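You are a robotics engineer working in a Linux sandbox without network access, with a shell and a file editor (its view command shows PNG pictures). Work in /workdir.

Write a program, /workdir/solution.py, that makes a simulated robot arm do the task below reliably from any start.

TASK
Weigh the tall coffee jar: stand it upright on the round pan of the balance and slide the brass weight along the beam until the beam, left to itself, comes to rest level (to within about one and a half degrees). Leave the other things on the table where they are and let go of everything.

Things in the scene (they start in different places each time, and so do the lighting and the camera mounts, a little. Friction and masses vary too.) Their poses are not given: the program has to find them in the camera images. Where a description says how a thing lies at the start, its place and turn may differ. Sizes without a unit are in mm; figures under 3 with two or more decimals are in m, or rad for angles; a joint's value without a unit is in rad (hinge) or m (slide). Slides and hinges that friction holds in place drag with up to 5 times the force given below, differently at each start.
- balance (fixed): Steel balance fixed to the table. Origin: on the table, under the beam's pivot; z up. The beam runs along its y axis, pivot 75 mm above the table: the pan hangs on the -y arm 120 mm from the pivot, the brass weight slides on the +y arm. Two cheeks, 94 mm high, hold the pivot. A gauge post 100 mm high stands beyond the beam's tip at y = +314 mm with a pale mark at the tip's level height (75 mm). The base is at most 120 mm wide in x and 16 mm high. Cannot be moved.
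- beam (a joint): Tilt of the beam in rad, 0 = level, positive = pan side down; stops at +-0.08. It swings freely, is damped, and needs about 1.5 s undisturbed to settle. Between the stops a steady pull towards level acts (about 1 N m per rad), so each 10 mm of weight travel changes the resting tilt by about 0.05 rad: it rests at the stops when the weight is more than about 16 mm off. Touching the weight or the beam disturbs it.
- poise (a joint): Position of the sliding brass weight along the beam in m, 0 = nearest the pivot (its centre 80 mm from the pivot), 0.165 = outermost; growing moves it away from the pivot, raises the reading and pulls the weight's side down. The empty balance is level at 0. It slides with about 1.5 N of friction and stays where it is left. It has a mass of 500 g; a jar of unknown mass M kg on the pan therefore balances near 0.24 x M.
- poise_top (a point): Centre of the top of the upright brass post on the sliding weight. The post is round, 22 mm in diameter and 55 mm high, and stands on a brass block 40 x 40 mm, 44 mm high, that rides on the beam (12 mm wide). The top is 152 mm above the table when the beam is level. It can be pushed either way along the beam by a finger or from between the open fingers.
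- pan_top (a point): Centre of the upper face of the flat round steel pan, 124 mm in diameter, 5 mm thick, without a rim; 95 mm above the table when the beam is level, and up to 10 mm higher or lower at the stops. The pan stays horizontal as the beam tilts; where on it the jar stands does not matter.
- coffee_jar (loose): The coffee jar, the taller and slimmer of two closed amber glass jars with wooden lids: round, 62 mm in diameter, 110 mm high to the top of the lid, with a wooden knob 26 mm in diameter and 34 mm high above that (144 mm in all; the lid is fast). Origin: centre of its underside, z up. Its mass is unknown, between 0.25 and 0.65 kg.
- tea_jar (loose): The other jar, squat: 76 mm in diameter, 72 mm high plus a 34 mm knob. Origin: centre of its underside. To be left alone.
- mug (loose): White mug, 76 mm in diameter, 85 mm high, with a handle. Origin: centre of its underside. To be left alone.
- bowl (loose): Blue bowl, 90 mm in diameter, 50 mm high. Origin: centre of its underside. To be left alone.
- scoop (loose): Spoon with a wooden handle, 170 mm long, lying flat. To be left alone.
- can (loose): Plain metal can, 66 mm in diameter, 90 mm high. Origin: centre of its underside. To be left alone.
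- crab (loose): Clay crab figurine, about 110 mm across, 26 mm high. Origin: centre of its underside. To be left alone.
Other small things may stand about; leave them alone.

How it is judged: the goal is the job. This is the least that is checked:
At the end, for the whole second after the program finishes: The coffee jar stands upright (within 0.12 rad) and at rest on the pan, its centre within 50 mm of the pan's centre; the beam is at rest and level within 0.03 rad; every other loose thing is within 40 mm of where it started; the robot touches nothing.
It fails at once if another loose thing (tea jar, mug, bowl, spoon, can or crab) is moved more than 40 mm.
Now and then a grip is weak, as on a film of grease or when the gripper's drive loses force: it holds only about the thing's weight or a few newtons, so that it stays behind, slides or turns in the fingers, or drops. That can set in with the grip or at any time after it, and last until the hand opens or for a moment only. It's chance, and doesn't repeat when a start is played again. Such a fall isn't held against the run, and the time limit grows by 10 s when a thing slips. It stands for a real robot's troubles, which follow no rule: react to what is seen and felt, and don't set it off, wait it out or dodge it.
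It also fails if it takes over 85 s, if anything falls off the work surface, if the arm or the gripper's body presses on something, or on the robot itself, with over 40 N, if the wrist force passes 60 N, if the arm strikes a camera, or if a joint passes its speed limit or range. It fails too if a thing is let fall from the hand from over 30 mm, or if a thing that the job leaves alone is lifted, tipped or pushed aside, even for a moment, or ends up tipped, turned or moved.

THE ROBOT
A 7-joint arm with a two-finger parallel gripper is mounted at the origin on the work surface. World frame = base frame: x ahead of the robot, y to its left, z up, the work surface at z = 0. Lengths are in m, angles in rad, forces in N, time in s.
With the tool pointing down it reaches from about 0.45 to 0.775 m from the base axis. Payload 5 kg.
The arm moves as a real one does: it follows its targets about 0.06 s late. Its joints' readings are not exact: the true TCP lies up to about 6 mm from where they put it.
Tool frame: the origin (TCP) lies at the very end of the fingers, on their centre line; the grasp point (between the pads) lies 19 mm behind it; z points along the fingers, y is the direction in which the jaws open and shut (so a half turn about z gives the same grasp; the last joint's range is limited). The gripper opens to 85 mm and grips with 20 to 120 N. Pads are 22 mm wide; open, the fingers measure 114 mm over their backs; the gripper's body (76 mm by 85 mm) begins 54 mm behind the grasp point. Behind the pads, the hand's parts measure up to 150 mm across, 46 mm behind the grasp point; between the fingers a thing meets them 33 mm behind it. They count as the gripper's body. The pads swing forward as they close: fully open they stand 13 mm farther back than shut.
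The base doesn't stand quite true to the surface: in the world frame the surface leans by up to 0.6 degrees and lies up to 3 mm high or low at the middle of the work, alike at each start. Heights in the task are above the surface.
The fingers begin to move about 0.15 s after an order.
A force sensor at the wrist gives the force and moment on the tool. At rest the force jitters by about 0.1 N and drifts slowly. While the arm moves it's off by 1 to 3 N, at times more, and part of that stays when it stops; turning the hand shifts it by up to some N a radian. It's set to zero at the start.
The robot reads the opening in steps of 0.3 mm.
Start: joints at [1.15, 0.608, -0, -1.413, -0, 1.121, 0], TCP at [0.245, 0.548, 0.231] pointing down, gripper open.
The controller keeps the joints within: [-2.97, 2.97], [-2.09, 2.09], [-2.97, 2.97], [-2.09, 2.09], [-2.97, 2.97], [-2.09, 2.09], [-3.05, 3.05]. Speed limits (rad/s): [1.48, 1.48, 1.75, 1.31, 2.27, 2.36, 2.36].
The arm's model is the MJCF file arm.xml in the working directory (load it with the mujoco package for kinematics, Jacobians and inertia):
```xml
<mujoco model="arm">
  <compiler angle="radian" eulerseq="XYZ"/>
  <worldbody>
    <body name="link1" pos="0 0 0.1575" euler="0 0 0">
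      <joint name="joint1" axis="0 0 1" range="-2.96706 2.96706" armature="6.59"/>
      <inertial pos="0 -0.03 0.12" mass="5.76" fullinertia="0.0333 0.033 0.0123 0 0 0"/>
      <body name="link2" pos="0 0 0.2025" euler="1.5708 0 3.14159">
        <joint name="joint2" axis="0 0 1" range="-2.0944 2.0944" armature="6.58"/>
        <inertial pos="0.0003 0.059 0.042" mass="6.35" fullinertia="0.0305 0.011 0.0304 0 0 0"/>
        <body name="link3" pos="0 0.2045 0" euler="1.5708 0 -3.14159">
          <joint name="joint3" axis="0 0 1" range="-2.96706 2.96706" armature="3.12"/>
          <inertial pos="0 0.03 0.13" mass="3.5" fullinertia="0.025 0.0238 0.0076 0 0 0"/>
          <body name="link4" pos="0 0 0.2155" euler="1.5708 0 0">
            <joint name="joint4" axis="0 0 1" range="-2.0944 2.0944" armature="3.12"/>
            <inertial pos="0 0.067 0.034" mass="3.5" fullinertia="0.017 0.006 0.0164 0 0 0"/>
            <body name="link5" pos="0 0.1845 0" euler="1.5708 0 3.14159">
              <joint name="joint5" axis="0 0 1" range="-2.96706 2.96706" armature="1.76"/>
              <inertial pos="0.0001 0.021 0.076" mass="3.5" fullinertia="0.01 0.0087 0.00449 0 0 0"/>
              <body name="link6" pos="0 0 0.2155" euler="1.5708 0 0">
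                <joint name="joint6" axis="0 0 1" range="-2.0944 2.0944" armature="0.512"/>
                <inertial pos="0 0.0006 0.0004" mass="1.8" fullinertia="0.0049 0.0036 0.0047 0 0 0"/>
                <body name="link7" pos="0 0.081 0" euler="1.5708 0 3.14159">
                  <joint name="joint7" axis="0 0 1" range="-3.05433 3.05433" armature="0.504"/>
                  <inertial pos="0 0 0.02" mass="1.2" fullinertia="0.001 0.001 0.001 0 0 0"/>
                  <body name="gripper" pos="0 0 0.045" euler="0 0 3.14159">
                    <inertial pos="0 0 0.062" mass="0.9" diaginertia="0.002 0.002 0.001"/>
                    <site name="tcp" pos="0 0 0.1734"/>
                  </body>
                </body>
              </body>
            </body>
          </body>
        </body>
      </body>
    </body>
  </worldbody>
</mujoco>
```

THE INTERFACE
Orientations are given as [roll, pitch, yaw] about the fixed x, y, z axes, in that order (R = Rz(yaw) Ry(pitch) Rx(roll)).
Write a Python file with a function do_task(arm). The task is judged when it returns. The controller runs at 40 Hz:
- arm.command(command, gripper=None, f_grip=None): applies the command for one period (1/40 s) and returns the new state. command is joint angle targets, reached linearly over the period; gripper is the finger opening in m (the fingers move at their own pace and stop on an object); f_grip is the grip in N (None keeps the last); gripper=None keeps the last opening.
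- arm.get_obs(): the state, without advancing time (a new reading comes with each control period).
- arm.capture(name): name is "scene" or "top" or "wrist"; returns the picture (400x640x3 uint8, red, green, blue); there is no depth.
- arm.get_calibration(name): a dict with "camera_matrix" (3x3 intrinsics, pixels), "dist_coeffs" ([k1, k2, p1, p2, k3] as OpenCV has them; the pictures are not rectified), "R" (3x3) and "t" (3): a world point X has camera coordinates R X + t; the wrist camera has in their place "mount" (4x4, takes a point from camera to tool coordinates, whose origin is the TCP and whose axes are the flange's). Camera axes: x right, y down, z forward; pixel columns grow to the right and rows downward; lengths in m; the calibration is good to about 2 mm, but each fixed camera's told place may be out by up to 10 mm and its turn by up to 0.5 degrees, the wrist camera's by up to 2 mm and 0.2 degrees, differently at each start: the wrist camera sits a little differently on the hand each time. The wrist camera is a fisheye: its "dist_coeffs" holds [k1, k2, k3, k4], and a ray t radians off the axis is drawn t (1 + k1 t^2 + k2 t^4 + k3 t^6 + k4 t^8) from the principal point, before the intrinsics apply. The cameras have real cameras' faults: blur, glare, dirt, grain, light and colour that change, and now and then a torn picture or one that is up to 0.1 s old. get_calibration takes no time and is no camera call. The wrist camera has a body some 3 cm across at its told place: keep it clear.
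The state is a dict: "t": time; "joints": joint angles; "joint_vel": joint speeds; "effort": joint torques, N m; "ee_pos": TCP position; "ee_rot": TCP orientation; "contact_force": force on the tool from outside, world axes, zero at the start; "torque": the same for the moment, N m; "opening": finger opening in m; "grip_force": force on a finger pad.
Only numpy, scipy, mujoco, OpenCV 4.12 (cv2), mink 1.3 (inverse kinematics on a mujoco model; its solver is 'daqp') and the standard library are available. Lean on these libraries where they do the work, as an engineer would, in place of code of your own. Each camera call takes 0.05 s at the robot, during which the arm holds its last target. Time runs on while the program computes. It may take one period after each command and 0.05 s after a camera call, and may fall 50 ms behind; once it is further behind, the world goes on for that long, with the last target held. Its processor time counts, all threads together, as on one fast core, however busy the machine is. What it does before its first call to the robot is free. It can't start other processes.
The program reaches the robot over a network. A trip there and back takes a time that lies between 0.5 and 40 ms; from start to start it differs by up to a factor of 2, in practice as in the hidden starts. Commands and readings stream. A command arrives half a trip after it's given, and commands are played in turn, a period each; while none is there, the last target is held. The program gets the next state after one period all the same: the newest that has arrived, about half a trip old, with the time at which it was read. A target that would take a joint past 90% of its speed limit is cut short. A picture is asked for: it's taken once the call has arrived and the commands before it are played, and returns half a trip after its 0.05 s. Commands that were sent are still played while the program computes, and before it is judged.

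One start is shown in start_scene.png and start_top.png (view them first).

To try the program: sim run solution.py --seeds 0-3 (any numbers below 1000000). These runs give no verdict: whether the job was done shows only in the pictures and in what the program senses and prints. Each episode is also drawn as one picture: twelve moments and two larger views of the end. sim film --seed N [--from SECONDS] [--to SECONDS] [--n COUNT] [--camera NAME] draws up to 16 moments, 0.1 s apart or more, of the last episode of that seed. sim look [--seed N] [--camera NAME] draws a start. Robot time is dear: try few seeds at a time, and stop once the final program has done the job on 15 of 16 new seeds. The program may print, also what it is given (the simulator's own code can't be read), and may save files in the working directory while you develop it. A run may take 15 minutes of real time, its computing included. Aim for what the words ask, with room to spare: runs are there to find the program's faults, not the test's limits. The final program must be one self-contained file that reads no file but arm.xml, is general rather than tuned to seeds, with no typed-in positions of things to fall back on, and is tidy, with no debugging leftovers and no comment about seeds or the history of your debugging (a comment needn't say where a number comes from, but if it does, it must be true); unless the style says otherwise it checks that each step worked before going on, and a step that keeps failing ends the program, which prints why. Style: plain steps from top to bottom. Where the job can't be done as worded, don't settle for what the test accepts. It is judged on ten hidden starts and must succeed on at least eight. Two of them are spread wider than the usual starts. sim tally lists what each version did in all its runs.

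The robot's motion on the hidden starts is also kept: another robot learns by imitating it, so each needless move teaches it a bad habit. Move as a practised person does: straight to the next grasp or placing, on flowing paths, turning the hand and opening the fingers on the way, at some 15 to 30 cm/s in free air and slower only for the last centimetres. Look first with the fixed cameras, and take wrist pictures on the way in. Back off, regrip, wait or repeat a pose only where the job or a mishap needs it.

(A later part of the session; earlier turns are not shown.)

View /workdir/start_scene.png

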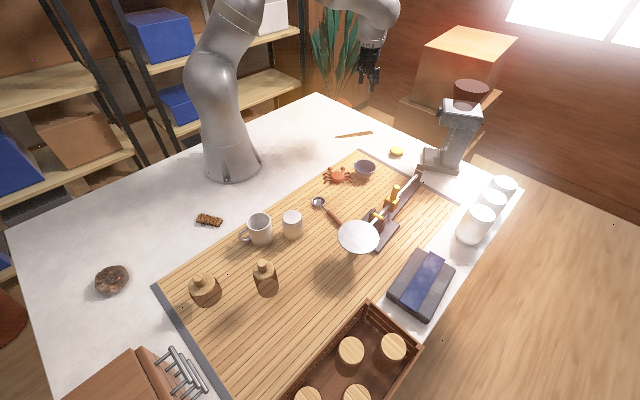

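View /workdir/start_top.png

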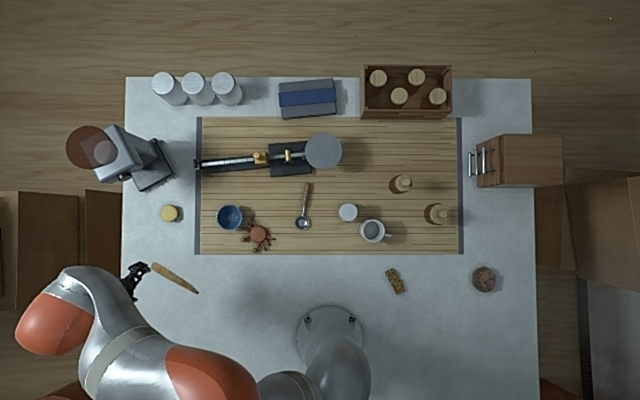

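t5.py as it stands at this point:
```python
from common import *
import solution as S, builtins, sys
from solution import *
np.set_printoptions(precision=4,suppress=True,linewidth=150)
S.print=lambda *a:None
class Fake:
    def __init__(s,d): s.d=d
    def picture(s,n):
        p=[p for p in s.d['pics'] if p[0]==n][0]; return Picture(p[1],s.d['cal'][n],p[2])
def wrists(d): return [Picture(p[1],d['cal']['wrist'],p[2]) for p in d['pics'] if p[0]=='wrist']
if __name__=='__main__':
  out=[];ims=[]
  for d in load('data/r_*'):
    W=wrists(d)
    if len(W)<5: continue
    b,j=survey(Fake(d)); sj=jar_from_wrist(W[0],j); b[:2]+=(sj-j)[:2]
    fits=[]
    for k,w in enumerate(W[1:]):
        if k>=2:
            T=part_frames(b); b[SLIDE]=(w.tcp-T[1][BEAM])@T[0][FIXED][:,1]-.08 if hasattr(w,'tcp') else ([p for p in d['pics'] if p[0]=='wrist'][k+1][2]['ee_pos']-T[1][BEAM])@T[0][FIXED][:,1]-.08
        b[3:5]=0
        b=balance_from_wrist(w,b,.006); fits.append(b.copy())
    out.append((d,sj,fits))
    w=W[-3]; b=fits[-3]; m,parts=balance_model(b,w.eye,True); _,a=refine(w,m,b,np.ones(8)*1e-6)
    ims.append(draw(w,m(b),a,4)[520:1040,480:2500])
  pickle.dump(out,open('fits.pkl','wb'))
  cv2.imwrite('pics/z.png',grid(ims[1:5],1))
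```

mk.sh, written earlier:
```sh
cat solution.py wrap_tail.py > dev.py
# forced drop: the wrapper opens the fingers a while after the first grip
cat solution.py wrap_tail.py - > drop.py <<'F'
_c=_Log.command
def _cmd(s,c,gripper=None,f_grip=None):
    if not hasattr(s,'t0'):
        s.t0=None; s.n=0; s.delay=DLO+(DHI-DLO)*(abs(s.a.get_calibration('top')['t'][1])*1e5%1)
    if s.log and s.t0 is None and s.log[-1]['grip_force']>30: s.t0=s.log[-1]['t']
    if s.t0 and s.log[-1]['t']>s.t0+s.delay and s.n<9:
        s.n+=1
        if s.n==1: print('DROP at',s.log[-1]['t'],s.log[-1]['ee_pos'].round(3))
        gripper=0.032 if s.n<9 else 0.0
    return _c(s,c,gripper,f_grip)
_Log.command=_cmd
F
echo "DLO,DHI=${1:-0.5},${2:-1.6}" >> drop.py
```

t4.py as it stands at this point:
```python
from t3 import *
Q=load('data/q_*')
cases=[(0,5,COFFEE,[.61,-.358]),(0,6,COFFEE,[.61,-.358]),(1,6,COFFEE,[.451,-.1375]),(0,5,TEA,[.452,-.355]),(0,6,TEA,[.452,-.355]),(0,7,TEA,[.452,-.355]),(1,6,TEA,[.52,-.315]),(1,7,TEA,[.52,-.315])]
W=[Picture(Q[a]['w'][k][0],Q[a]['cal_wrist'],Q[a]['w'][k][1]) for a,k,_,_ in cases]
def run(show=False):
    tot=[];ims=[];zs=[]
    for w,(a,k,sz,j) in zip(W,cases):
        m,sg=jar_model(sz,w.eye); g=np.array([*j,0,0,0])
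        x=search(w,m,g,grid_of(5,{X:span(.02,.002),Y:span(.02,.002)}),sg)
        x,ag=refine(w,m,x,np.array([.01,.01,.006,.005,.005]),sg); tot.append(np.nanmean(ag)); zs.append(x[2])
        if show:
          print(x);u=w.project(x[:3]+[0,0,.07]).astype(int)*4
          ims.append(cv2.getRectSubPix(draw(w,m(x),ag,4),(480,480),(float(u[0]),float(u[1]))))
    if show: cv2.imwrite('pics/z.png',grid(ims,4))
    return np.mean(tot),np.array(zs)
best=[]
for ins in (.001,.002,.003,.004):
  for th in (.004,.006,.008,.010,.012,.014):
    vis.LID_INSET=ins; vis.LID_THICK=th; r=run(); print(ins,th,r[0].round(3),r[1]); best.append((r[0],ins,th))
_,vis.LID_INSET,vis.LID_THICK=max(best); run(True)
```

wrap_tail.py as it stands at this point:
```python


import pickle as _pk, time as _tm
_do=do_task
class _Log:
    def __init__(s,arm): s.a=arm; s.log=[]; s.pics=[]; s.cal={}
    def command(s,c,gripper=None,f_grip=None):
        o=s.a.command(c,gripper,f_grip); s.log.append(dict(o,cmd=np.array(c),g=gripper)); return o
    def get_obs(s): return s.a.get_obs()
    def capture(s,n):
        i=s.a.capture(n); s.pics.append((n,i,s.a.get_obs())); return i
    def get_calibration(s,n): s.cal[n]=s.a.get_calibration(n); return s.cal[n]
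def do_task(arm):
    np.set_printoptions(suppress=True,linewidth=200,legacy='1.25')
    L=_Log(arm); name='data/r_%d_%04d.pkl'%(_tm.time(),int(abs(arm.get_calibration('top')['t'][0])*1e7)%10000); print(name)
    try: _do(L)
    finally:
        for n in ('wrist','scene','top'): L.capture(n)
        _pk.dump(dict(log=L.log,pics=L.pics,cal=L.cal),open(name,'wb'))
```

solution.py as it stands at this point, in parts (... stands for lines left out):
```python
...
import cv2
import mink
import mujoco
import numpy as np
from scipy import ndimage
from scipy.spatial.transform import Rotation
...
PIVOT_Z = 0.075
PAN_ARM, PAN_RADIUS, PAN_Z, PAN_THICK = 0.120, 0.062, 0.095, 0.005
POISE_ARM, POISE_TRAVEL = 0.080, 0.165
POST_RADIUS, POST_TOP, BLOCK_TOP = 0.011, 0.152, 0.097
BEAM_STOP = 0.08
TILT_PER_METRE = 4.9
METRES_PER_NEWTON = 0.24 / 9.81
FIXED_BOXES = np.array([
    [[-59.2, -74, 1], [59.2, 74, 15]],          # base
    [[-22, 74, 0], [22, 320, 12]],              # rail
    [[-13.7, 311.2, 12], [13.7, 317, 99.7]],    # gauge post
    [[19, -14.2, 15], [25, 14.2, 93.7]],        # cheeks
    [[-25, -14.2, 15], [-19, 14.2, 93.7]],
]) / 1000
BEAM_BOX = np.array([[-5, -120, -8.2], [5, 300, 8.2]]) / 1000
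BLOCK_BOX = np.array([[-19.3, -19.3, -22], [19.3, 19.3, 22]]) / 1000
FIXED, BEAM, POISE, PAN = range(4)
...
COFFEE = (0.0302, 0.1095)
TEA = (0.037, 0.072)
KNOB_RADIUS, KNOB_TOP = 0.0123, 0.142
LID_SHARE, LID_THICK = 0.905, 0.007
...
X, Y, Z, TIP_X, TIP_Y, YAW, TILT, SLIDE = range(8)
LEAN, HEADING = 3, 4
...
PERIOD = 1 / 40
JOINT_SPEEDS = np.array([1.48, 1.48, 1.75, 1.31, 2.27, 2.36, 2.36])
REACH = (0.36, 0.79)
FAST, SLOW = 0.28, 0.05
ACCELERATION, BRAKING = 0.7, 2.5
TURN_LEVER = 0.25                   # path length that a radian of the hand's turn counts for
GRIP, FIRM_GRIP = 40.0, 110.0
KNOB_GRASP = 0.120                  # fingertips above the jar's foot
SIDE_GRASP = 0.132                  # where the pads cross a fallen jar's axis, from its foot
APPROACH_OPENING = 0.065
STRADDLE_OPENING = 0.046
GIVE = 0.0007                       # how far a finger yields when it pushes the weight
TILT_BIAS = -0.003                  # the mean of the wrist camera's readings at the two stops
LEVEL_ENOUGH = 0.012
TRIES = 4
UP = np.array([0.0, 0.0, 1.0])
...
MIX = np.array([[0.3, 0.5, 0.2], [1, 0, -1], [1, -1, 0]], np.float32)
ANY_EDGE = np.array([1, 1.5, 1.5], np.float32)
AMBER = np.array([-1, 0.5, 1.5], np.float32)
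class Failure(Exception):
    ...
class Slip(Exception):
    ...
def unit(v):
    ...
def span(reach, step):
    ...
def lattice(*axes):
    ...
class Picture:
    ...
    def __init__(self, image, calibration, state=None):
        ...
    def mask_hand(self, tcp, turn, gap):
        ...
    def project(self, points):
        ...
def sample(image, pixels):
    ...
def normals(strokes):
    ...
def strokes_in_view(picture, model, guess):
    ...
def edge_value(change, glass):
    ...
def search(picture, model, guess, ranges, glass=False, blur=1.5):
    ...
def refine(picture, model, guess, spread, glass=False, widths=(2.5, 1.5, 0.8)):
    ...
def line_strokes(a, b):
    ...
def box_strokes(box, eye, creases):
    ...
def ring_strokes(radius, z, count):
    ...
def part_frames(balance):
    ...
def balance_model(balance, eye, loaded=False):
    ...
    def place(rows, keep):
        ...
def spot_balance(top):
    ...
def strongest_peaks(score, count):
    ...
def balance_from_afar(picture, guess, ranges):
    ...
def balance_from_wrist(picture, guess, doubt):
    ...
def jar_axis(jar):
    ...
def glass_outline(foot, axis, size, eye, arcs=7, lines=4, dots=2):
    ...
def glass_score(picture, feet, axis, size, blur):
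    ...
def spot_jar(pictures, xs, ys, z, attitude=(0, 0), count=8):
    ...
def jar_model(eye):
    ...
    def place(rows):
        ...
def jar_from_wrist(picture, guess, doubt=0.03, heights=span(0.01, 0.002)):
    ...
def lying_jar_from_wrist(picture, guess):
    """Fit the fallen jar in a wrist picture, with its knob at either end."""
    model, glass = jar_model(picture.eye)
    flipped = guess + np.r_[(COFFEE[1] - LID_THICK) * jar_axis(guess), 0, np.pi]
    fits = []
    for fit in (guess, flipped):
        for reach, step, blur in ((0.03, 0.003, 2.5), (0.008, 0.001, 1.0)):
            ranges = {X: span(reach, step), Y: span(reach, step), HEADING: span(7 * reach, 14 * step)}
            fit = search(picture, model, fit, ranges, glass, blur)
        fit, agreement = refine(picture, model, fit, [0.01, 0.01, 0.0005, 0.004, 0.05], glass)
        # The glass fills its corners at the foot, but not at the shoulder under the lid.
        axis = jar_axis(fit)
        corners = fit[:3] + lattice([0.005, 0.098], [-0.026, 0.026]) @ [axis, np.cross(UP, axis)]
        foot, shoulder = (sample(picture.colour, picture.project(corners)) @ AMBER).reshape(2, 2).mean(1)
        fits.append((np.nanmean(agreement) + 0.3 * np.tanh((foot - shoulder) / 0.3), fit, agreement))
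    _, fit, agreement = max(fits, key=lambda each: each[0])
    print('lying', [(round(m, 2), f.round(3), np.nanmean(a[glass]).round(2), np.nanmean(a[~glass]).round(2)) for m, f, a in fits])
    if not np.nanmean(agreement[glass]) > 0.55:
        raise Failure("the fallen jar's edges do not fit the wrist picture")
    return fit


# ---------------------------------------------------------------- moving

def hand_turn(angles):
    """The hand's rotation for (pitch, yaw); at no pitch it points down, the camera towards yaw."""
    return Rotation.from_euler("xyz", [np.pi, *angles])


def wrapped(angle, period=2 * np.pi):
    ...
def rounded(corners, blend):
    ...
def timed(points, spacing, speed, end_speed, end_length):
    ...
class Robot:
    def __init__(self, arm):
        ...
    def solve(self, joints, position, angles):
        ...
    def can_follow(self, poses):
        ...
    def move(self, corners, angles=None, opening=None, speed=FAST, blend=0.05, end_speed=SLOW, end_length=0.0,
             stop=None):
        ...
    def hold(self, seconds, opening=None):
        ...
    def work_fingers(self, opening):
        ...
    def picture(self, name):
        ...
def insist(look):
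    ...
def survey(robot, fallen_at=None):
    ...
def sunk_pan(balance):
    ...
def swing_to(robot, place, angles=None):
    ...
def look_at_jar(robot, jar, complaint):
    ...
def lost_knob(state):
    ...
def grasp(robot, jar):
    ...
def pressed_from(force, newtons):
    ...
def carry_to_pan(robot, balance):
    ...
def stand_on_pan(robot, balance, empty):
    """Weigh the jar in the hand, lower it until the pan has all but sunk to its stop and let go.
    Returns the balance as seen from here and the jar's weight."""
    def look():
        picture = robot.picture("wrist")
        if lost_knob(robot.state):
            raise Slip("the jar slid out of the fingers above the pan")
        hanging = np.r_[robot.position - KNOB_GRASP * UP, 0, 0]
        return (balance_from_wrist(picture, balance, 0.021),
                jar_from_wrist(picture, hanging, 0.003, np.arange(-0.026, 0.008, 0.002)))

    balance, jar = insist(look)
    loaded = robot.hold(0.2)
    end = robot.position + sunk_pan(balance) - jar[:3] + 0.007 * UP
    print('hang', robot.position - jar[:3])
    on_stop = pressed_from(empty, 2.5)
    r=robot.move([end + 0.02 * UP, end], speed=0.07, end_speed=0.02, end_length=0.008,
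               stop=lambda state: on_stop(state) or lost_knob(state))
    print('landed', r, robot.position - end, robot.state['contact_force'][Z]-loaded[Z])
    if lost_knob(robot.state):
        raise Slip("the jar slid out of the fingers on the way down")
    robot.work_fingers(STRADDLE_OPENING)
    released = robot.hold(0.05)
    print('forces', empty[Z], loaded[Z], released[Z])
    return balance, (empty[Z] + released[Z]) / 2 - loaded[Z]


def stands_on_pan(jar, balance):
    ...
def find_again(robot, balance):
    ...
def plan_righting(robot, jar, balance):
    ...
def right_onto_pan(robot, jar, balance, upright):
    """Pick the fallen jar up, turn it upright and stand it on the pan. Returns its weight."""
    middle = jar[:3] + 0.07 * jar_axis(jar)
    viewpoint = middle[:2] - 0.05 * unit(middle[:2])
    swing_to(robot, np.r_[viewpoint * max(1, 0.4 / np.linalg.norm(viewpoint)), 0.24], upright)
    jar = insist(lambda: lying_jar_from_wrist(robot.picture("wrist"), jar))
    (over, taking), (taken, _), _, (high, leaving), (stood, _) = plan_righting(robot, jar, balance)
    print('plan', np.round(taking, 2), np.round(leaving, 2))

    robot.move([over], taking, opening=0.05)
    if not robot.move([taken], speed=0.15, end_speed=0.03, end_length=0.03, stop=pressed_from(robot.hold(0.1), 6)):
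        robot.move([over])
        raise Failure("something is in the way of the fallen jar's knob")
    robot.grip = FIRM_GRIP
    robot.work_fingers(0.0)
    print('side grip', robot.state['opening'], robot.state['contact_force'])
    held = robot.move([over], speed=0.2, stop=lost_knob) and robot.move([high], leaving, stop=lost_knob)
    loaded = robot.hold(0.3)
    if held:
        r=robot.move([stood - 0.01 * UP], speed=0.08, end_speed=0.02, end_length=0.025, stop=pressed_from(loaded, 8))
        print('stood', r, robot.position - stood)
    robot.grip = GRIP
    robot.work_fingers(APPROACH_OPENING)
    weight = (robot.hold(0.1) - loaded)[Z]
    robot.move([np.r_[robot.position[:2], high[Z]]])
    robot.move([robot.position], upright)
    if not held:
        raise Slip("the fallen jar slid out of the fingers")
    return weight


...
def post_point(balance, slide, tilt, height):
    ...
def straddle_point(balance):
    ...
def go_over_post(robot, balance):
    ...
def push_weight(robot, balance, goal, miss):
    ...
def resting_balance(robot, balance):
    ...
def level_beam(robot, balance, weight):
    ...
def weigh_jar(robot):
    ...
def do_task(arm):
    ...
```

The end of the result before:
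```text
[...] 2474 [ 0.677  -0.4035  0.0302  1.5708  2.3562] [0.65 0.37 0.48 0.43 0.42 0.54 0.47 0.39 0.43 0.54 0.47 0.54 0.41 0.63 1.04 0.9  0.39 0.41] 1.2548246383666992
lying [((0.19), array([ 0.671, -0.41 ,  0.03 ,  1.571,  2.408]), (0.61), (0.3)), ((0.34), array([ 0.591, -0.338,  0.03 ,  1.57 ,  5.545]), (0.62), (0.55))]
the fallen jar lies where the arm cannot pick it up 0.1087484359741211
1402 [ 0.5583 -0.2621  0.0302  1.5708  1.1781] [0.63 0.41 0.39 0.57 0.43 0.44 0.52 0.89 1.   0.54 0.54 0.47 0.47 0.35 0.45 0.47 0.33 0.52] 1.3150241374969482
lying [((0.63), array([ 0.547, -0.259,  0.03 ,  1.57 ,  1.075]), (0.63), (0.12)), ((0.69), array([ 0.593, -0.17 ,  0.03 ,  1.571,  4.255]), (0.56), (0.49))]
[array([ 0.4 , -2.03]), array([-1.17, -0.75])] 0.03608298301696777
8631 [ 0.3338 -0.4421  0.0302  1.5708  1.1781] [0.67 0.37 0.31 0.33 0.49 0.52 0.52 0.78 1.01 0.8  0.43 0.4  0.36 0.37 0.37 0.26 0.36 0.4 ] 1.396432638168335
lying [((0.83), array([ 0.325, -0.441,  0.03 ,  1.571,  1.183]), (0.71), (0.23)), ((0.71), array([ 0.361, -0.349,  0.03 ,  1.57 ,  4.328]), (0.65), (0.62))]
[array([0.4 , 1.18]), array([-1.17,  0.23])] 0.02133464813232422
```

```bash
cd /workdir; python - <<'E'
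s=open('solution.py').read()
def between(a,b,new):
    global s
    i=s.index(a); j=s.index(b,i); s=s[:i]+new+s[j:]
between("        fit, agreement = refine(picture, model, fit, [0.01, 0.01, 0.0005","# ---------------------------------------------------------------- moving",'''        fits.append(refine(picture, model, fit, [0.01, 0.01, 0.003, 0.004, 0.05], glass))
    fit, agreement = max(fits, key=lambda pair: np.nanmean(pair[1]))
    print('lying', [(f.round(3), np.nanmean(a[glass]).round(2), np.nanmean(a[~glass]).round(2)) for f, a in fits])
    if not np.nanmean(agreement[glass]) > 0.55:
        raise Failure("the fallen jar's edges do not fit the wrist picture")
    fit[Z] = guess[Z]
    return fit


''')
open('solution.py','w').write(s)
E
sh mk.sh 0.55 1.5; sim run drop.py --seeds 12,15,16,18 | grep -v '^    bal \|^    jar \['
```

```text
seed 12: stopped at 19.84 s: the force at the wrist passed 60 N (19.84 s, 2.04 s of it while the program computed)
  peaks (forces smoothed over 0.04 s; joint_speed as a share of its limit): {'wrist_N': 65.8, 'joint_speed': 0.71}
  printed:
    data/r_1799221370_0921.pkl
    afar [ 0.6671 -0.07   -0.     -0.      0.     -0.011  -0.0012 -0.001 ] [ 0.469 -0.187  0.     0.     0.   ]
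    jarw [ 0.4583 -0.1917 -0.0021  0.0055  0.    ] 0.88 0.71
    DROP at 6.3917 [ 0.496 -0.192  0.261]
    Mishap: the jar slid out of the fingers 6.7167
    jarw [ 0.5478 -0.1845 -0.0062 -0.0016 -0.    ] 0.49 0.53
    lying [(array([ 0.461, -0.187,  0.023,  1.57 ,  0.008]), 0.69, 0.49), (array([ 0.561, -0.186,  0.021,  1.57 ,  3.168]), 0.77, 0.33)]
    plan [0.4  0.01] [-1.17  0.32]
seed 15: ran (41.37 s, 2.07 s of it while the program computed)
  peaks (forces smoothed over 0.04 s; joint_speed as a share of its limit): {'wrist_N': 14.43, 'joint_speed': 0.71}
  printed:
    data/r_1799221370_1402.pkl
    afar [ 0.6677  0.0179 -0.     -0.      0.     -0.281  -0.08    0.0164] [ 0.579 -0.212  0.     0.     0.   ]
    jarw [ 0.5724 -0.2132 -0.0029  0.0047  0.0001] 0.82 0.6
    DROP at 6.5583 [ 0.574 -0.211  0.242]
    Mishap: the jar slid out of the fingers 6.8833
    jarw [ 0.581  -0.1756  0.0766  0.0012  0.    ] 0.26 0.13
    lying [(array([ 0.586, -0.281,  0.023,  1.571,  1.742]), 0.73, 0.22), (array([ 0.568, -0.181,  0.023,  1.572,  4.9  ]), 0.78, 0.32)]
    plan [ 0.4  -1.38] [-1.17 -0.75]
    side grip 0.022902 [-0.68650049 -0.15211921  4.21177003]
    stood False [ 0.          0.         -0.00538742]
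    jarw [ 0.6326 -0.0953  0.0848  0.0056  0.    ] 0.74 0.62
    weight at 82.6 mm, beam rests at -0.012 rad goal 0.08081372625500327 37.175
    weight at 80.7 mm, beam rests at -0.002 rad goal 0.08010112446427363 39.0083
    The jar weighs 335 g.
seed 16: ran (43.28 s, 2.24 s of it while the program computed)
  peaks (forces smoothed over 0.04 s; joint_speed as a share of its limit): {'wrist_N': 13.86, 'joint_speed': 0.72}
  printed:
    data/r_1799221370_8631.pkl
    afar [ 0.6304 -0.116  -0.     -0.      0.     -0.1546 -0.08    0.0361] [ 0.376 -0.329  0.     0.     0.   ]
    jarw [ 0.3671 -0.3277 -0.0019  0.0036  0.    ] 0.85 0.7
    DROP at 6.5917 [ 0.367 -0.328  0.18 ]
    Mishap: the jar slid out of the fingers 6.8917
    jarw [ 0.3582 -0.3532 -0.0115  0.0011  0.    ] 0.33 0.3
    lying [(array([ 0.323, -0.448,  0.023,  1.571,  1.191]), 0.65, 0.15), (array([ 0.359, -0.353,  0.023,  1.57 ,  4.339]), 0.72, 0.54)]
    plan [ 0.4  -1.94] [-1.17 -0.97]
    side grip 0.022902 [-0.68978945  0.76868918  4.03987034]
    stood False [ 0.          0.         -0.00010654]
    jarw [ 0.608  -0.2328  0.0838  0.0043  0.0001] 0.8 0.62
    weight at 81.5 mm, beam rests at -0.016 rad goal 0.08091243140799263 38.9583
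    weight at 78.2 mm, beam rests at +0.001 rad goal 0.07820428032930811 40.8167
    The jar weighs 326 g.
seed 18: ran (22.67 s, 0.3 s of it while the program computed)
  peaks (forces smoothed over 0.04 s; joint_speed as a share of its limit): {'wrist_N': 5.72, 'joint_speed': 0.42}
  printed:
    data/r_1799221370_5139.pkl
    afar [ 0.5649  0.0786 -0.     -0.      0.     -0.2677 -0.0801  0.0383] [ 0.339 -0.292  0.     0.     0.   ]
    jarw [ 0.3245 -0.2973 -0.0019  0.003   0.    ] 0.85 0.71
    DROP at 7.0083 [ 0.362 -0.251  0.26 ]
    Mishap: the jar slid out of the fingers 7.3333
    jarw [ 0.43   -0.1808  0.0036  0.0038  0.    ] 0.84 0.78
    jarw [ 0.4302 -0.1808 -0.0011  0.0065  0.0002] 0.82 0.71
    jarw [ 0.5341 -0.0367  0.1342  0.0015  0.    ] 0.79 0.75
    hang [-0.00091092 -0.00012086  0.11416825]
    landed False [0.00165585 0.0004659  0.01423394] 3.086595536171961
    forces -0.05081276541765382 -3.5877750864386493 0.1289189080861579
    jarw [ 0.5209 -0.0423  0.0855  0.0037  0.0002] 0.78 0.63
    weight at 88.5 mm, beam rests at +0.033 rad goal 0.08872974086294558 18.4917
    weight at 95.8 mm, beam rests at -0.004 rad goal 0.09525798502912795 20.3417
    The jar weighs 396 g.
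seed 12 drawn, picture: /workdir/pics/film_39_12.png
seed 15 drawn, picture: /workdir/pics/film_39_15.png
seed 16 drawn, picture: /workdir/pics/film_39_16.png
seed 18 drawn, picture: /workdir/pics/film_39_18.png
4 run
```

```bash
cd /workdir; cat > t9.py <<'E'
from t5 import *
cases=[('r_*1370_0921',2,[0.561,-0.186,3.168]),('r_*1370_1402',2,[0.568,-0.181,4.9]),('r_*1370_8631',2,[0.359,-0.353,4.339]),
('r_*1072_0921',1,[.556,-.19,3.16]),('r_*1072_8048',1,[.45,-.117,3.35]),('r_*1072_2474',1,[.593,-.341,5.545]),('r_*1072_1402',1,[.59,-.172,4.26]),('r_*1095_8631',1,[.36,-.35,4.325])]
ims=[]
S.print=print
for n,k,g in cases:
    d=load('data/'+n+'*')[0]; w=wrists(d)[k]; j=np.array([g[0],g[1],.03,np.pi/2,g[2]])
    f=lying_jar_from_wrist(w,j); print('OK' if abs(wrapped(f[4]-g[2]))<.3 else 'WRONG')
    ax=jar_axis(j); P=j[:3]-[0,0,.004]+lattice(np.arange(-.05,.16,.0005),np.arange(-.05,.05,.0005))@[ax,np.cross(UP,ax)]
    uv=w.project(P).reshape(420,200,2); im=sample(w.image,uv).astype(float); a=sample(w.colour,uv)@AMBER
    ims.append(np.vstack([u8(im,0,np.percentile(im,99)),np.dstack([u8(a,a.min(),a.max())]*3)]))
cv2.imwrite('pics/z.png',grid(ims,8))
E
python t9.py | sed 's/np.float64//g'
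```

View /workdir/pics/z.png

```bash
cd /workdir; sim film --seed 16 --from 17 --to 35 --n 16 --camera scene
```

```text
Traceback (most recent call last):
  File "/workdir/t9.py", line 7, in <module>
    d=load('data/'+n+'*')[0]; w=wrists(d)[k]; j=np.array([g[0],g[1],.03,np.pi/2,g[2]])
      ~~~~~~~~~~~~~~~~~~~^^^
IndexError: list index out of range
```

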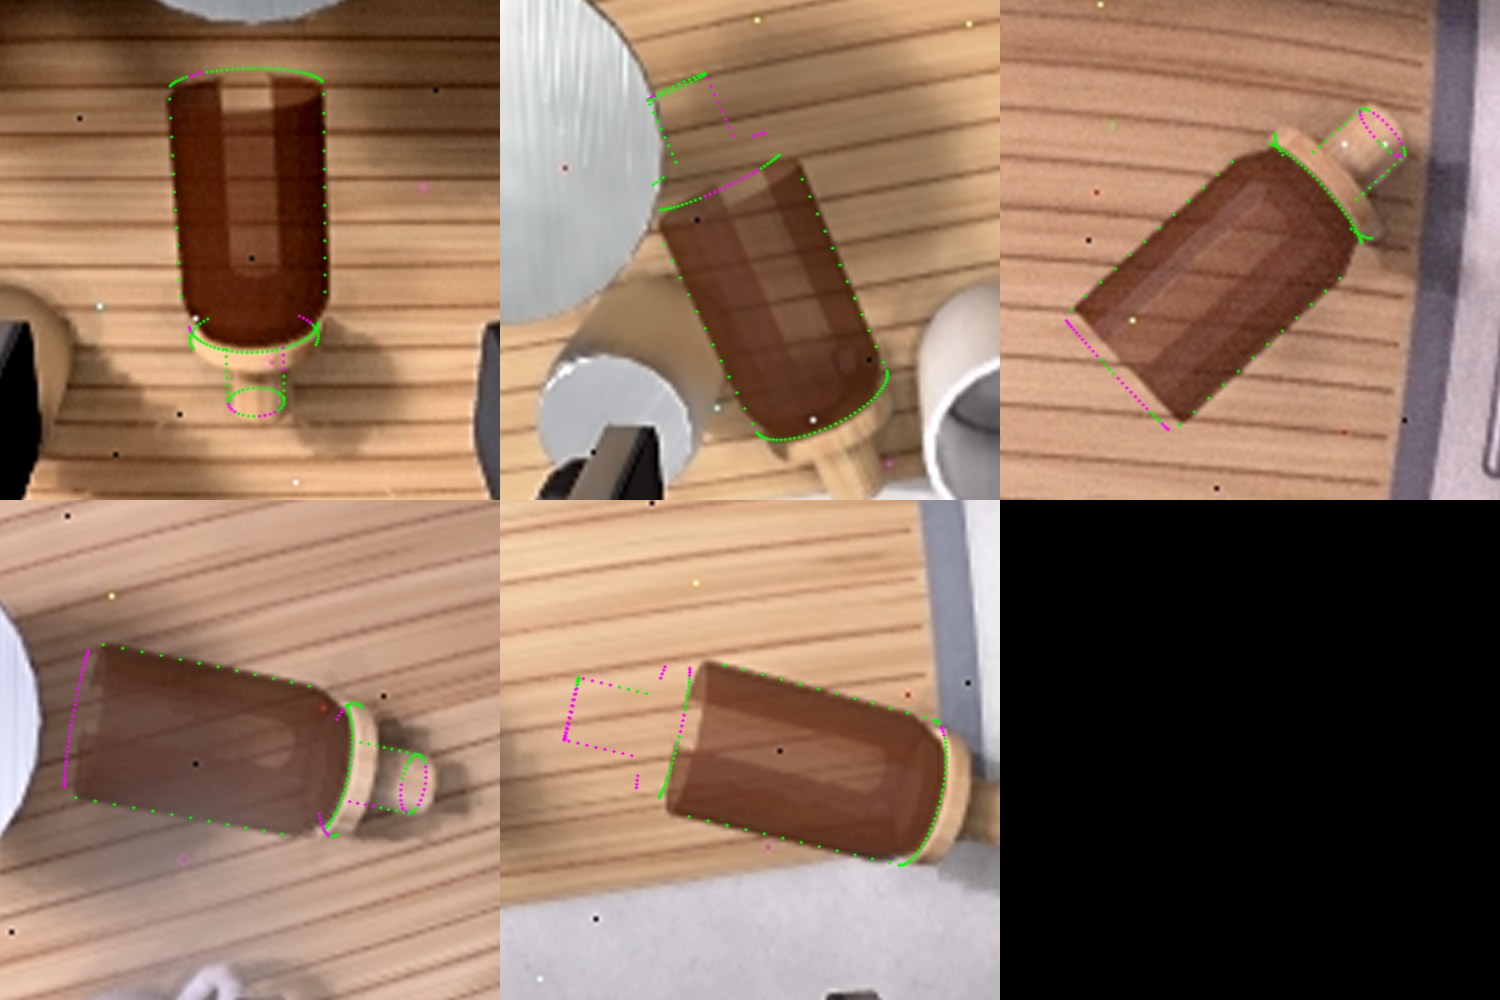

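```text
picture: /workdir/pics/part_1_16.png
```

```bash
cd /workdir; python - <<'E'
s=open('wrap_tail.py').read()
s=s.replace("        for n in ('wrist','scene','top'): L.capture(n)\n","        try:\n            for n in ('wrist','scene','top'): L.capture(n)\n        except BaseException: pass\n")
open('wrap_tail.py','w').write(s)
s=open('t9.py').read()
s=s.replace("('r_*1370_0921',2,[0.561,-0.186,3.168]),","")
open('t9.py','w').write(s)
E
python t9.py | sed 's/np.float64//g'
```

View /workdir/pics/z.png

View /workdir/pics/part_1_16.png

```text
lying [(array([ 0.568, -0.181,  0.023,  1.572,  4.898]), (0.8), (0.35)), (array([ 0.585, -0.281,  0.023,  1.571,  8.018]), (0.73), (0.21))]
OK
Traceback (most recent call last):
  File "/workdir/t9.py", line 10, in <module>
    uv=w.project(P).reshape(420,200,2); im=sample(w.image,uv).astype(float); a=sample(w.colour,uv)@AMBER
ValueError: cannot reshape array of size 168400 into shape (420,200,2)
```

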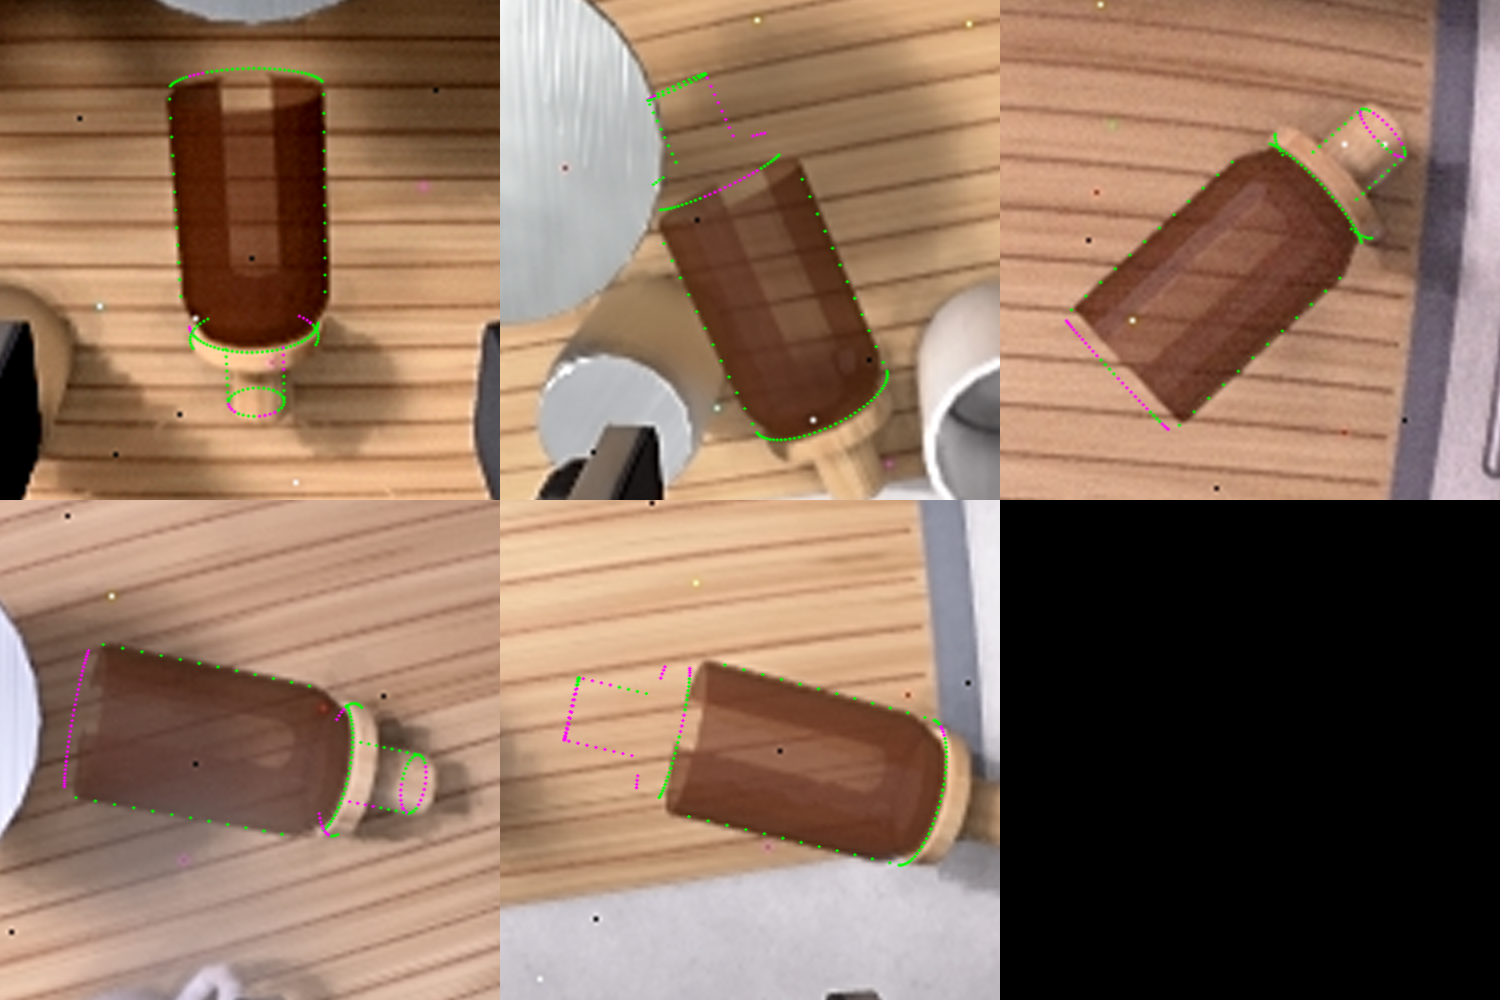

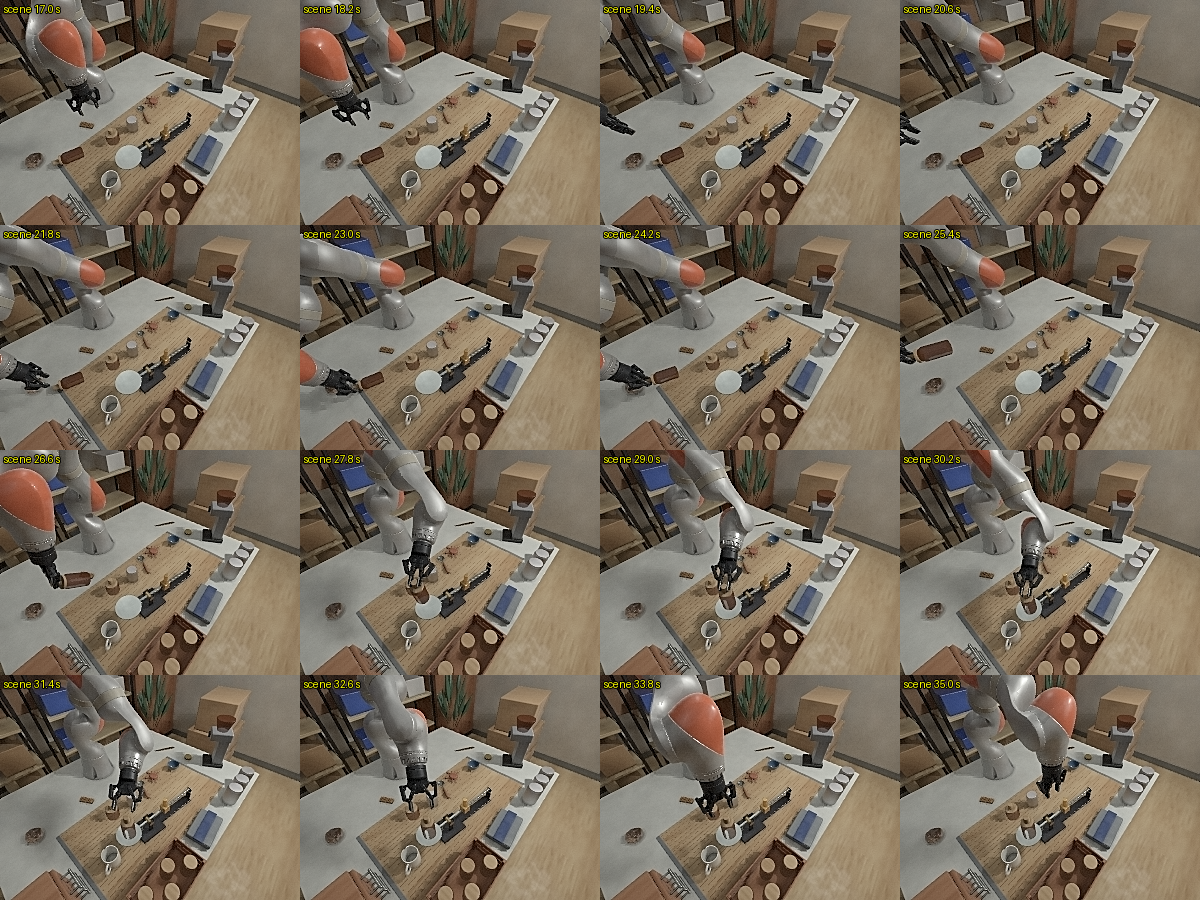

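```bash
cd /workdir; sed -i 's/reshape(420,200,2)/reshape(-1,200,2)/' t9.py; python t9.py | sed 's/np.float64//g'
```

View /workdir/pics/z.png

```text
lying [(array([ 0.568, -0.181,  0.023,  1.572,  4.898]), (0.8), (0.35)), (array([ 0.585, -0.281,  0.023,  1.571,  8.018]), (0.73), (0.21))]
OK
lying [(array([ 0.36 , -0.353,  0.023,  1.57 ,  4.339]), (0.72), (0.5)), (array([ 0.323, -0.448,  0.023,  1.571,  7.478]), (0.67), (0.12))]
OK
lying [(array([ 0.556, -0.19 ,  0.023,  1.572,  3.159]), (0.83), (0.58)), (array([ 0.465, -0.193,  0.033,  1.571,  6.331]), (0.76), (0.22))]
OK
lying [(array([ 0.45 , -0.117,  0.029,  1.57 ,  3.491]), (0.49), (0.53)), (array([ 0.353, -0.137,  0.032,  1.571,  6.468]), (0.7), (0.47))]
WRONG
lying [(array([ 0.593, -0.341,  0.022,  1.573,  5.544]), (0.81), (0.51)), (array([ 0.668, -0.411,  0.022,  1.571,  8.671]), (0.7), (0.34))]
OK
lying [(array([ 0.59 , -0.172,  0.024,  1.571,  4.257]), (0.72), (0.44)), (array([ 0.547, -0.261,  0.027,  1.571,  7.371]), (0.67), (0.12))]
OK
lying [(array([ 0.36 , -0.35 ,  0.025,  1.57 ,  4.326]), (0.75), (0.59)), (array([ 0.324, -0.441,  0.029,  1.571,  7.46 ]), (0.72), (0.2))]
OK
```

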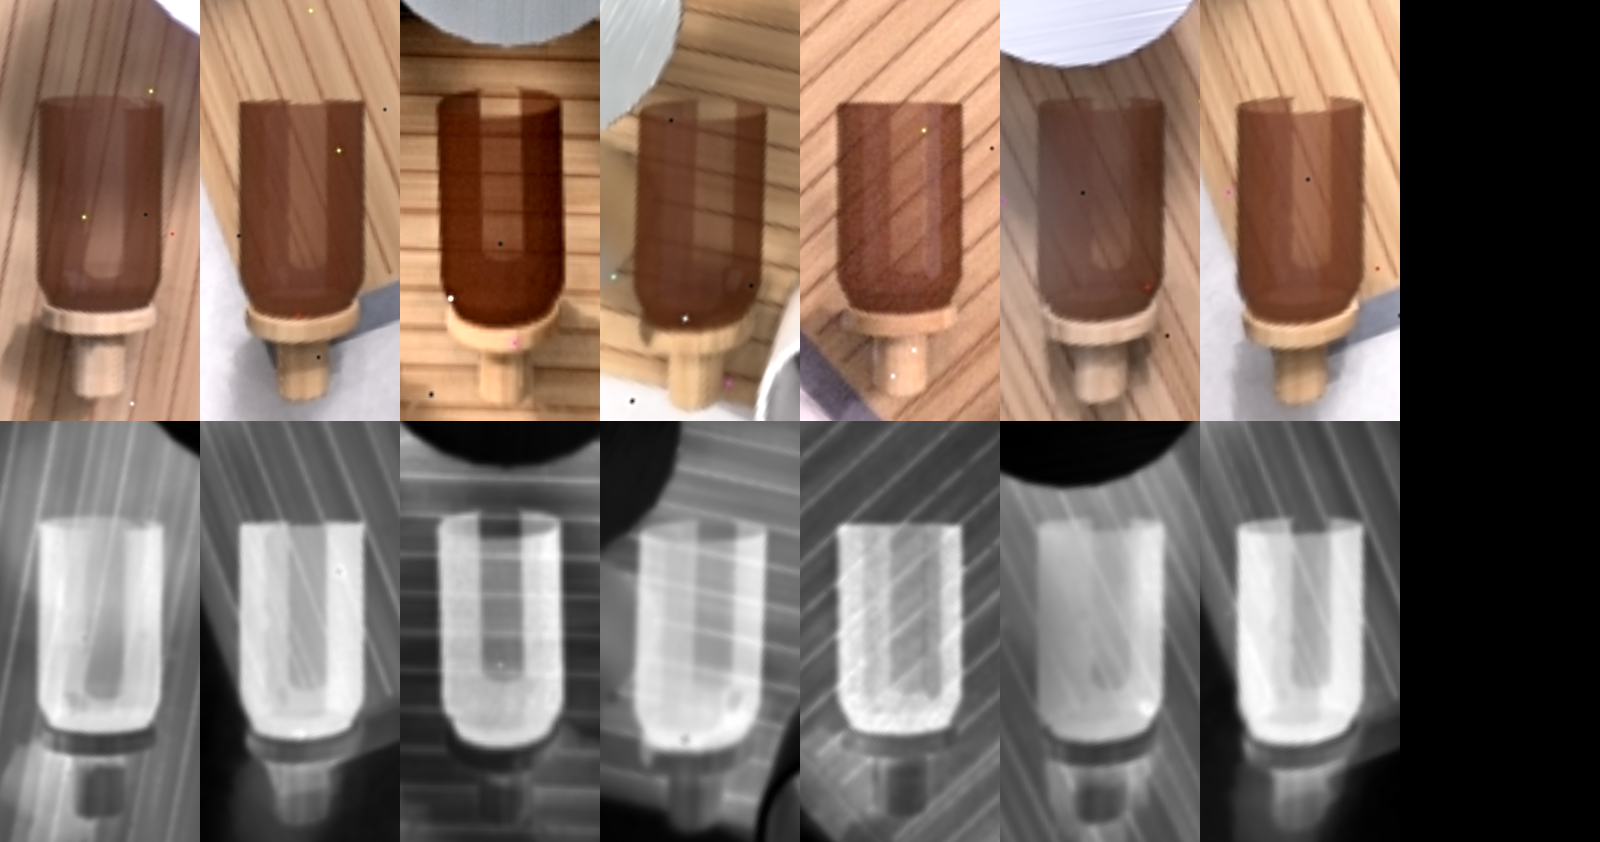

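```bash
cd /workdir; python - <<'E'
s=open('solution.py').read()
def rep(a,b):
    global s
    assert a in s,a
    s=s.replace(a,b)
def between(a,b,new):
    global s
    i=s.index(a); j=s.index(b,i); s=s[:i]+new+s[j:]
between("        fits.append(refine(picture, model, fit, [0.01, 0.01, 0.003","    if not np.nanmean(agreement[glass]) > 0.55",'''        fit, agreement = refine(picture, model, fit, [0.01, 0.01, 0.003, 0.004, 0.05], glass)
        # The amber is deepest mid-way across at the shoulder, but at the flanks near the foot.
        axis = jar_axis(fit)
        spots = lattice([0.004, 0.007, 0.01, 0.092, 0.095, 0.098], [-0.026, -0.005, 0.005, 0.026])
        amber = sample(picture.colour, picture.project(fit[:3] + spots @ [axis, np.cross(UP, axis)])) @ AMBER
        foot, shoulder = amber.reshape(2, 3, 4).mean(1) @ [-0.5, 0.5, 0.5, -0.5]
        fits.append((np.nanmean(agreement) + 0.3 * np.tanh((shoulder - foot) / 0.4), fit, agreement))
        print('lying', round(shoulder - foot, 2), fit.round(3), np.nanmean(agreement).round(2))
    _, fit, agreement = max(fits, key=lambda each: each[0])
''')
rep("if not np.nanmean(agreement[glass]) > 0.55","if not np.nanmean(agreement[glass]) > 0.45")
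rep("speed=0.15, end_speed=0.03, end_length=0.03, stop=pressed_from(robot.hold(0.1), 6)","speed=0.15, end_speed=0.035, end_length=0.07, stop=pressed_from(robot.hold(0.1), 5)")
rep("on_stop = pressed_from(empty, 2.5)","on_stop = pressed_from(empty, 4)")
rep("speed=0.07, end_speed=0.02, end_length=0.008","speed=0.055, end_speed=0.02, end_length=0.008")
open('solution.py','w').write(s)
E
python t9.py | sed 's/np.float64//g'; sh mk.sh 0.55 1.5;  sim run drop.py --seeds 12,19-22 | grep -v '^    bal \|^    jar \['
```

```text
lying 0.34 [ 0.568 -0.181  0.023  1.572  4.898] 0.61
lying -0.35 [ 0.585 -0.281  0.023  1.571  8.018] 0.52
OK
lying 0.49 [ 0.36  -0.353  0.023  1.57   4.339] 0.62
lying -0.48 [ 0.323 -0.448  0.023  1.571  7.478] 0.45
OK
lying 1.75 [ 0.556 -0.19   0.023  1.572  3.159] 0.73
lying -0.65 [ 0.465 -0.193  0.033  1.571  6.331] 0.54
OK
lying 1.13 [ 0.45  -0.117  0.029  1.57   3.491] 0.51
lying -0.22 [ 0.353 -0.137  0.032  1.571  6.468] 0.62
OK
lying 0.53 [ 0.593 -0.341  0.022  1.573  5.544] 0.68
lying -0.55 [ 0.668 -0.411  0.022  1.571  8.671] 0.56
OK
lying 0.32 [ 0.59  -0.172  0.024  1.571  4.257] 0.59
lying -0.34 [ 0.547 -0.261  0.027  1.571  7.371] 0.47
OK
lying 0.47 [ 0.36  -0.35   0.025  1.57   4.326] 0.68
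lying -0.41 [ 0.324 -0.441  0.029  1.571  7.46 ] 0.53
OK
seed 12: ran (44.63 s, 2.17 s of it while the program computed)
  peaks (forces smoothed over 0.04 s; joint_speed as a share of its limit): {'wrist_N': 12.05, 'joint_speed': 0.73}
  printed:
    data/r_1799221455_0921.pkl
    afar [ 0.6671 -0.07   -0.     -0.      0.     -0.011  -0.0012 -0.001 ] [ 0.469 -0.187  0.     0.     0.   ]
    jarw [ 0.4579 -0.1918 -0.0045  0.0044  0.    ] 0.88 0.71
    DROP at 6.4083 [ 0.494 -0.192  0.26 ]
    Mishap: the jar slid out of the fingers 6.7333
    jarw [ 0.5475 -0.1844 -0.0091 -0.0018  0.    ] 0.49 0.37
    lying -0.49 [ 0.461 -0.185  0.029  1.57  -0.001] 0.52
    lying 1.12 [ 0.558 -0.184  0.022  1.569  3.162] 0.64
    plan [ 0.   -3.12] [-1.57 -0.88]
    side grip 0.022902 [-1.15291334  0.47134217  4.47101911]
    stood False [ 0.          0.         -0.00010654]
    jarw [ 0.6633 -0.192   0.083   0.0055  0.0001] 0.8 0.67
    weight at 74.0 mm, beam rests at -0.013 rad goal 0.07281548121660311 40.475
    weight at 70.8 mm, beam rests at +0.003 rad goal 0.07131789868833044 42.2833
    The jar weighs 297 g.
seed 19: ran (43.11 s, 1.93 s of it while the program computed)
  peaks (forces smoothed over 0.04 s; joint_speed as a share of its limit): {'wrist_N': 12.15, 'joint_speed': 0.69}
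  printed:
    data/r_1799221455_2817.pkl
    afar [ 0.5986  0.0537 -0.     -0.      0.     -0.2704 -0.08    0.0363] [ 0.378 -0.25   0.     0.     0.   ]
    jarw [ 0.3695 -0.2546 -0.0028  0.002   0.    ] 0.85 0.69
    DROP at 7.0417 [ 0.447 -0.179  0.26 ]
    Mishap: the jar slid out of the fingers 7.3667
    jarw [ 0.5337 -0.1346  0.0002  0.0002 -0.    ] 0.18 0.39
    lying 0.01 [ 0.434 -0.344  0.025  1.571  0.593] 0.5
    lying 0.97 [ 0.513 -0.284  0.021  1.57   3.835] 0.62
    plan [ 0.4  -2.45] [-1.17 -0.96]
    side grip 0.022555 [-0.7494963  -0.17939425  4.33205765]
    stood False [ 0.         -0.          0.00389346]
    jarw [ 0.5638 -0.0602  0.0841  0.0026 -0.    ] 0.79 0.64
    weight at 113.7 mm, beam rests at -0.015 rad goal 0.1130204118580718 38.8833
    weight at 111.6 mm, beam rests at -0.004 rad goal 0.11060695218060328 40.7083
    The jar weighs 462 g.
seed 20: ran (19.61 s, 0.33 s of it while the program computed)
  peaks (forces smoothed over 0.04 s; joint_speed as a share of its limit): {'wrist_N': 6.77, 'joint_speed': 0.59}
  printed:
    data/r_1799221455_5916.pkl
    afar [ 0.5787 -0.0806  0.     -0.      0.     -0.1975 -0.0801  0.0229] [ 0.605 -0.36   0.     0.     0.   ]
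    jarw [ 0.5978 -0.3537 -0.0031  0.0033  0.0001] 0.85 0.78
    DROP at 7.3 [ 0.582 -0.295  0.26 ]
    Mishap: the jar slid out of the fingers 7.6
    jarw [ 0.5566 -0.2091  0.0834  0.0025  0.0001] 0.87 0.74
    jarw [ 0.5579 -0.2119  0.0844  0.0052 -0.    ] 0.8 0.77
    weight at 108.5 mm, beam rests at -0.082 rad goal 0.108 13.5833
    weight at 82.5 mm, beam rests at -0.064 rad goal 0.0816066897440173 15.5083
    weight at 70.3 mm, beam rests at +0.002 rad goal 0.06943810039701324 17.2917
    The jar weighs 295 g.
seed 21: ran (5.05 s, 0.33 s of it while the program computed)
  peaks (forces smoothed over 0.04 s; joint_speed as a share of its limit): {'wrist_N': 5.95, 'joint_speed': 0.45}
  printed:
    data/r_1799221455_8125.pkl
    afar [ 0.6611  0.0438  0.      0.     -0.     -0.2641 -0.0799  0.0238] [ 0.309 -0.28   0.     0.     0.   ]
    Stopped: the arm cannot reach [ 0.368 -0.123  0.203]
seed 22: ran (40.8 s, 1.97 s of it while the program computed)
  peaks (forces smoothed over 0.04 s; joint_speed as a share of its limit): {'wrist_N': 12.58, 'joint_speed': 0.71}
  printed:
    data/r_1799221465_8715.pkl
    afar [ 0.6312  0.1028 -0.     -0.     -0.     -0.0275 -0.0801  0.0375] [ 0.462 -0.224  0.     0.     0.   ]
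    jarw [ 0.4607 -0.2254 -0.0035 -0.0002  0.    ] 0.83 0.76
    DROP at 6.75 [ 0.506 -0.169  0.26 ]
    Mishap: the jar slid out of the fingers 7.075
    jarw [ 0.5585 -0.1253 -0.009   0.0002 -0.    ] 0.24 0.52
    lying -0.8 [ 0.509 -0.219  0.031  1.571  1.159] 0.46
    lying 1.76 [ 0.548 -0.131  0.023  1.572  4.277] 0.67
    plan [ 0.4  -2.01] [-1.17 -0.63]
    side grip 0.022555 [-0.33187613 -0.40557454  4.80839805]
    stood False [ 0.         -0.          0.00189346]
    jarw [ 0.6251 -0.017   0.083   0.0021  0.0001] 0.79 0.73
    weight at 129.6 mm, beam rests at -0.011 rad goal 0.130271879188385 38.3833
    The jar weighs 531 g.
seed 12 drawn, picture: /workdir/pics/film_44_12.png
seed 19 drawn, picture: /workdir/pics/film_44_19.png
seed 20 drawn, picture: /workdir/pics/film_44_20.png
seed 21 drawn, picture: /workdir/pics/film_44_21.png
seed 22 drawn, picture: /workdir/pics/film_44_22.png
5 run
```

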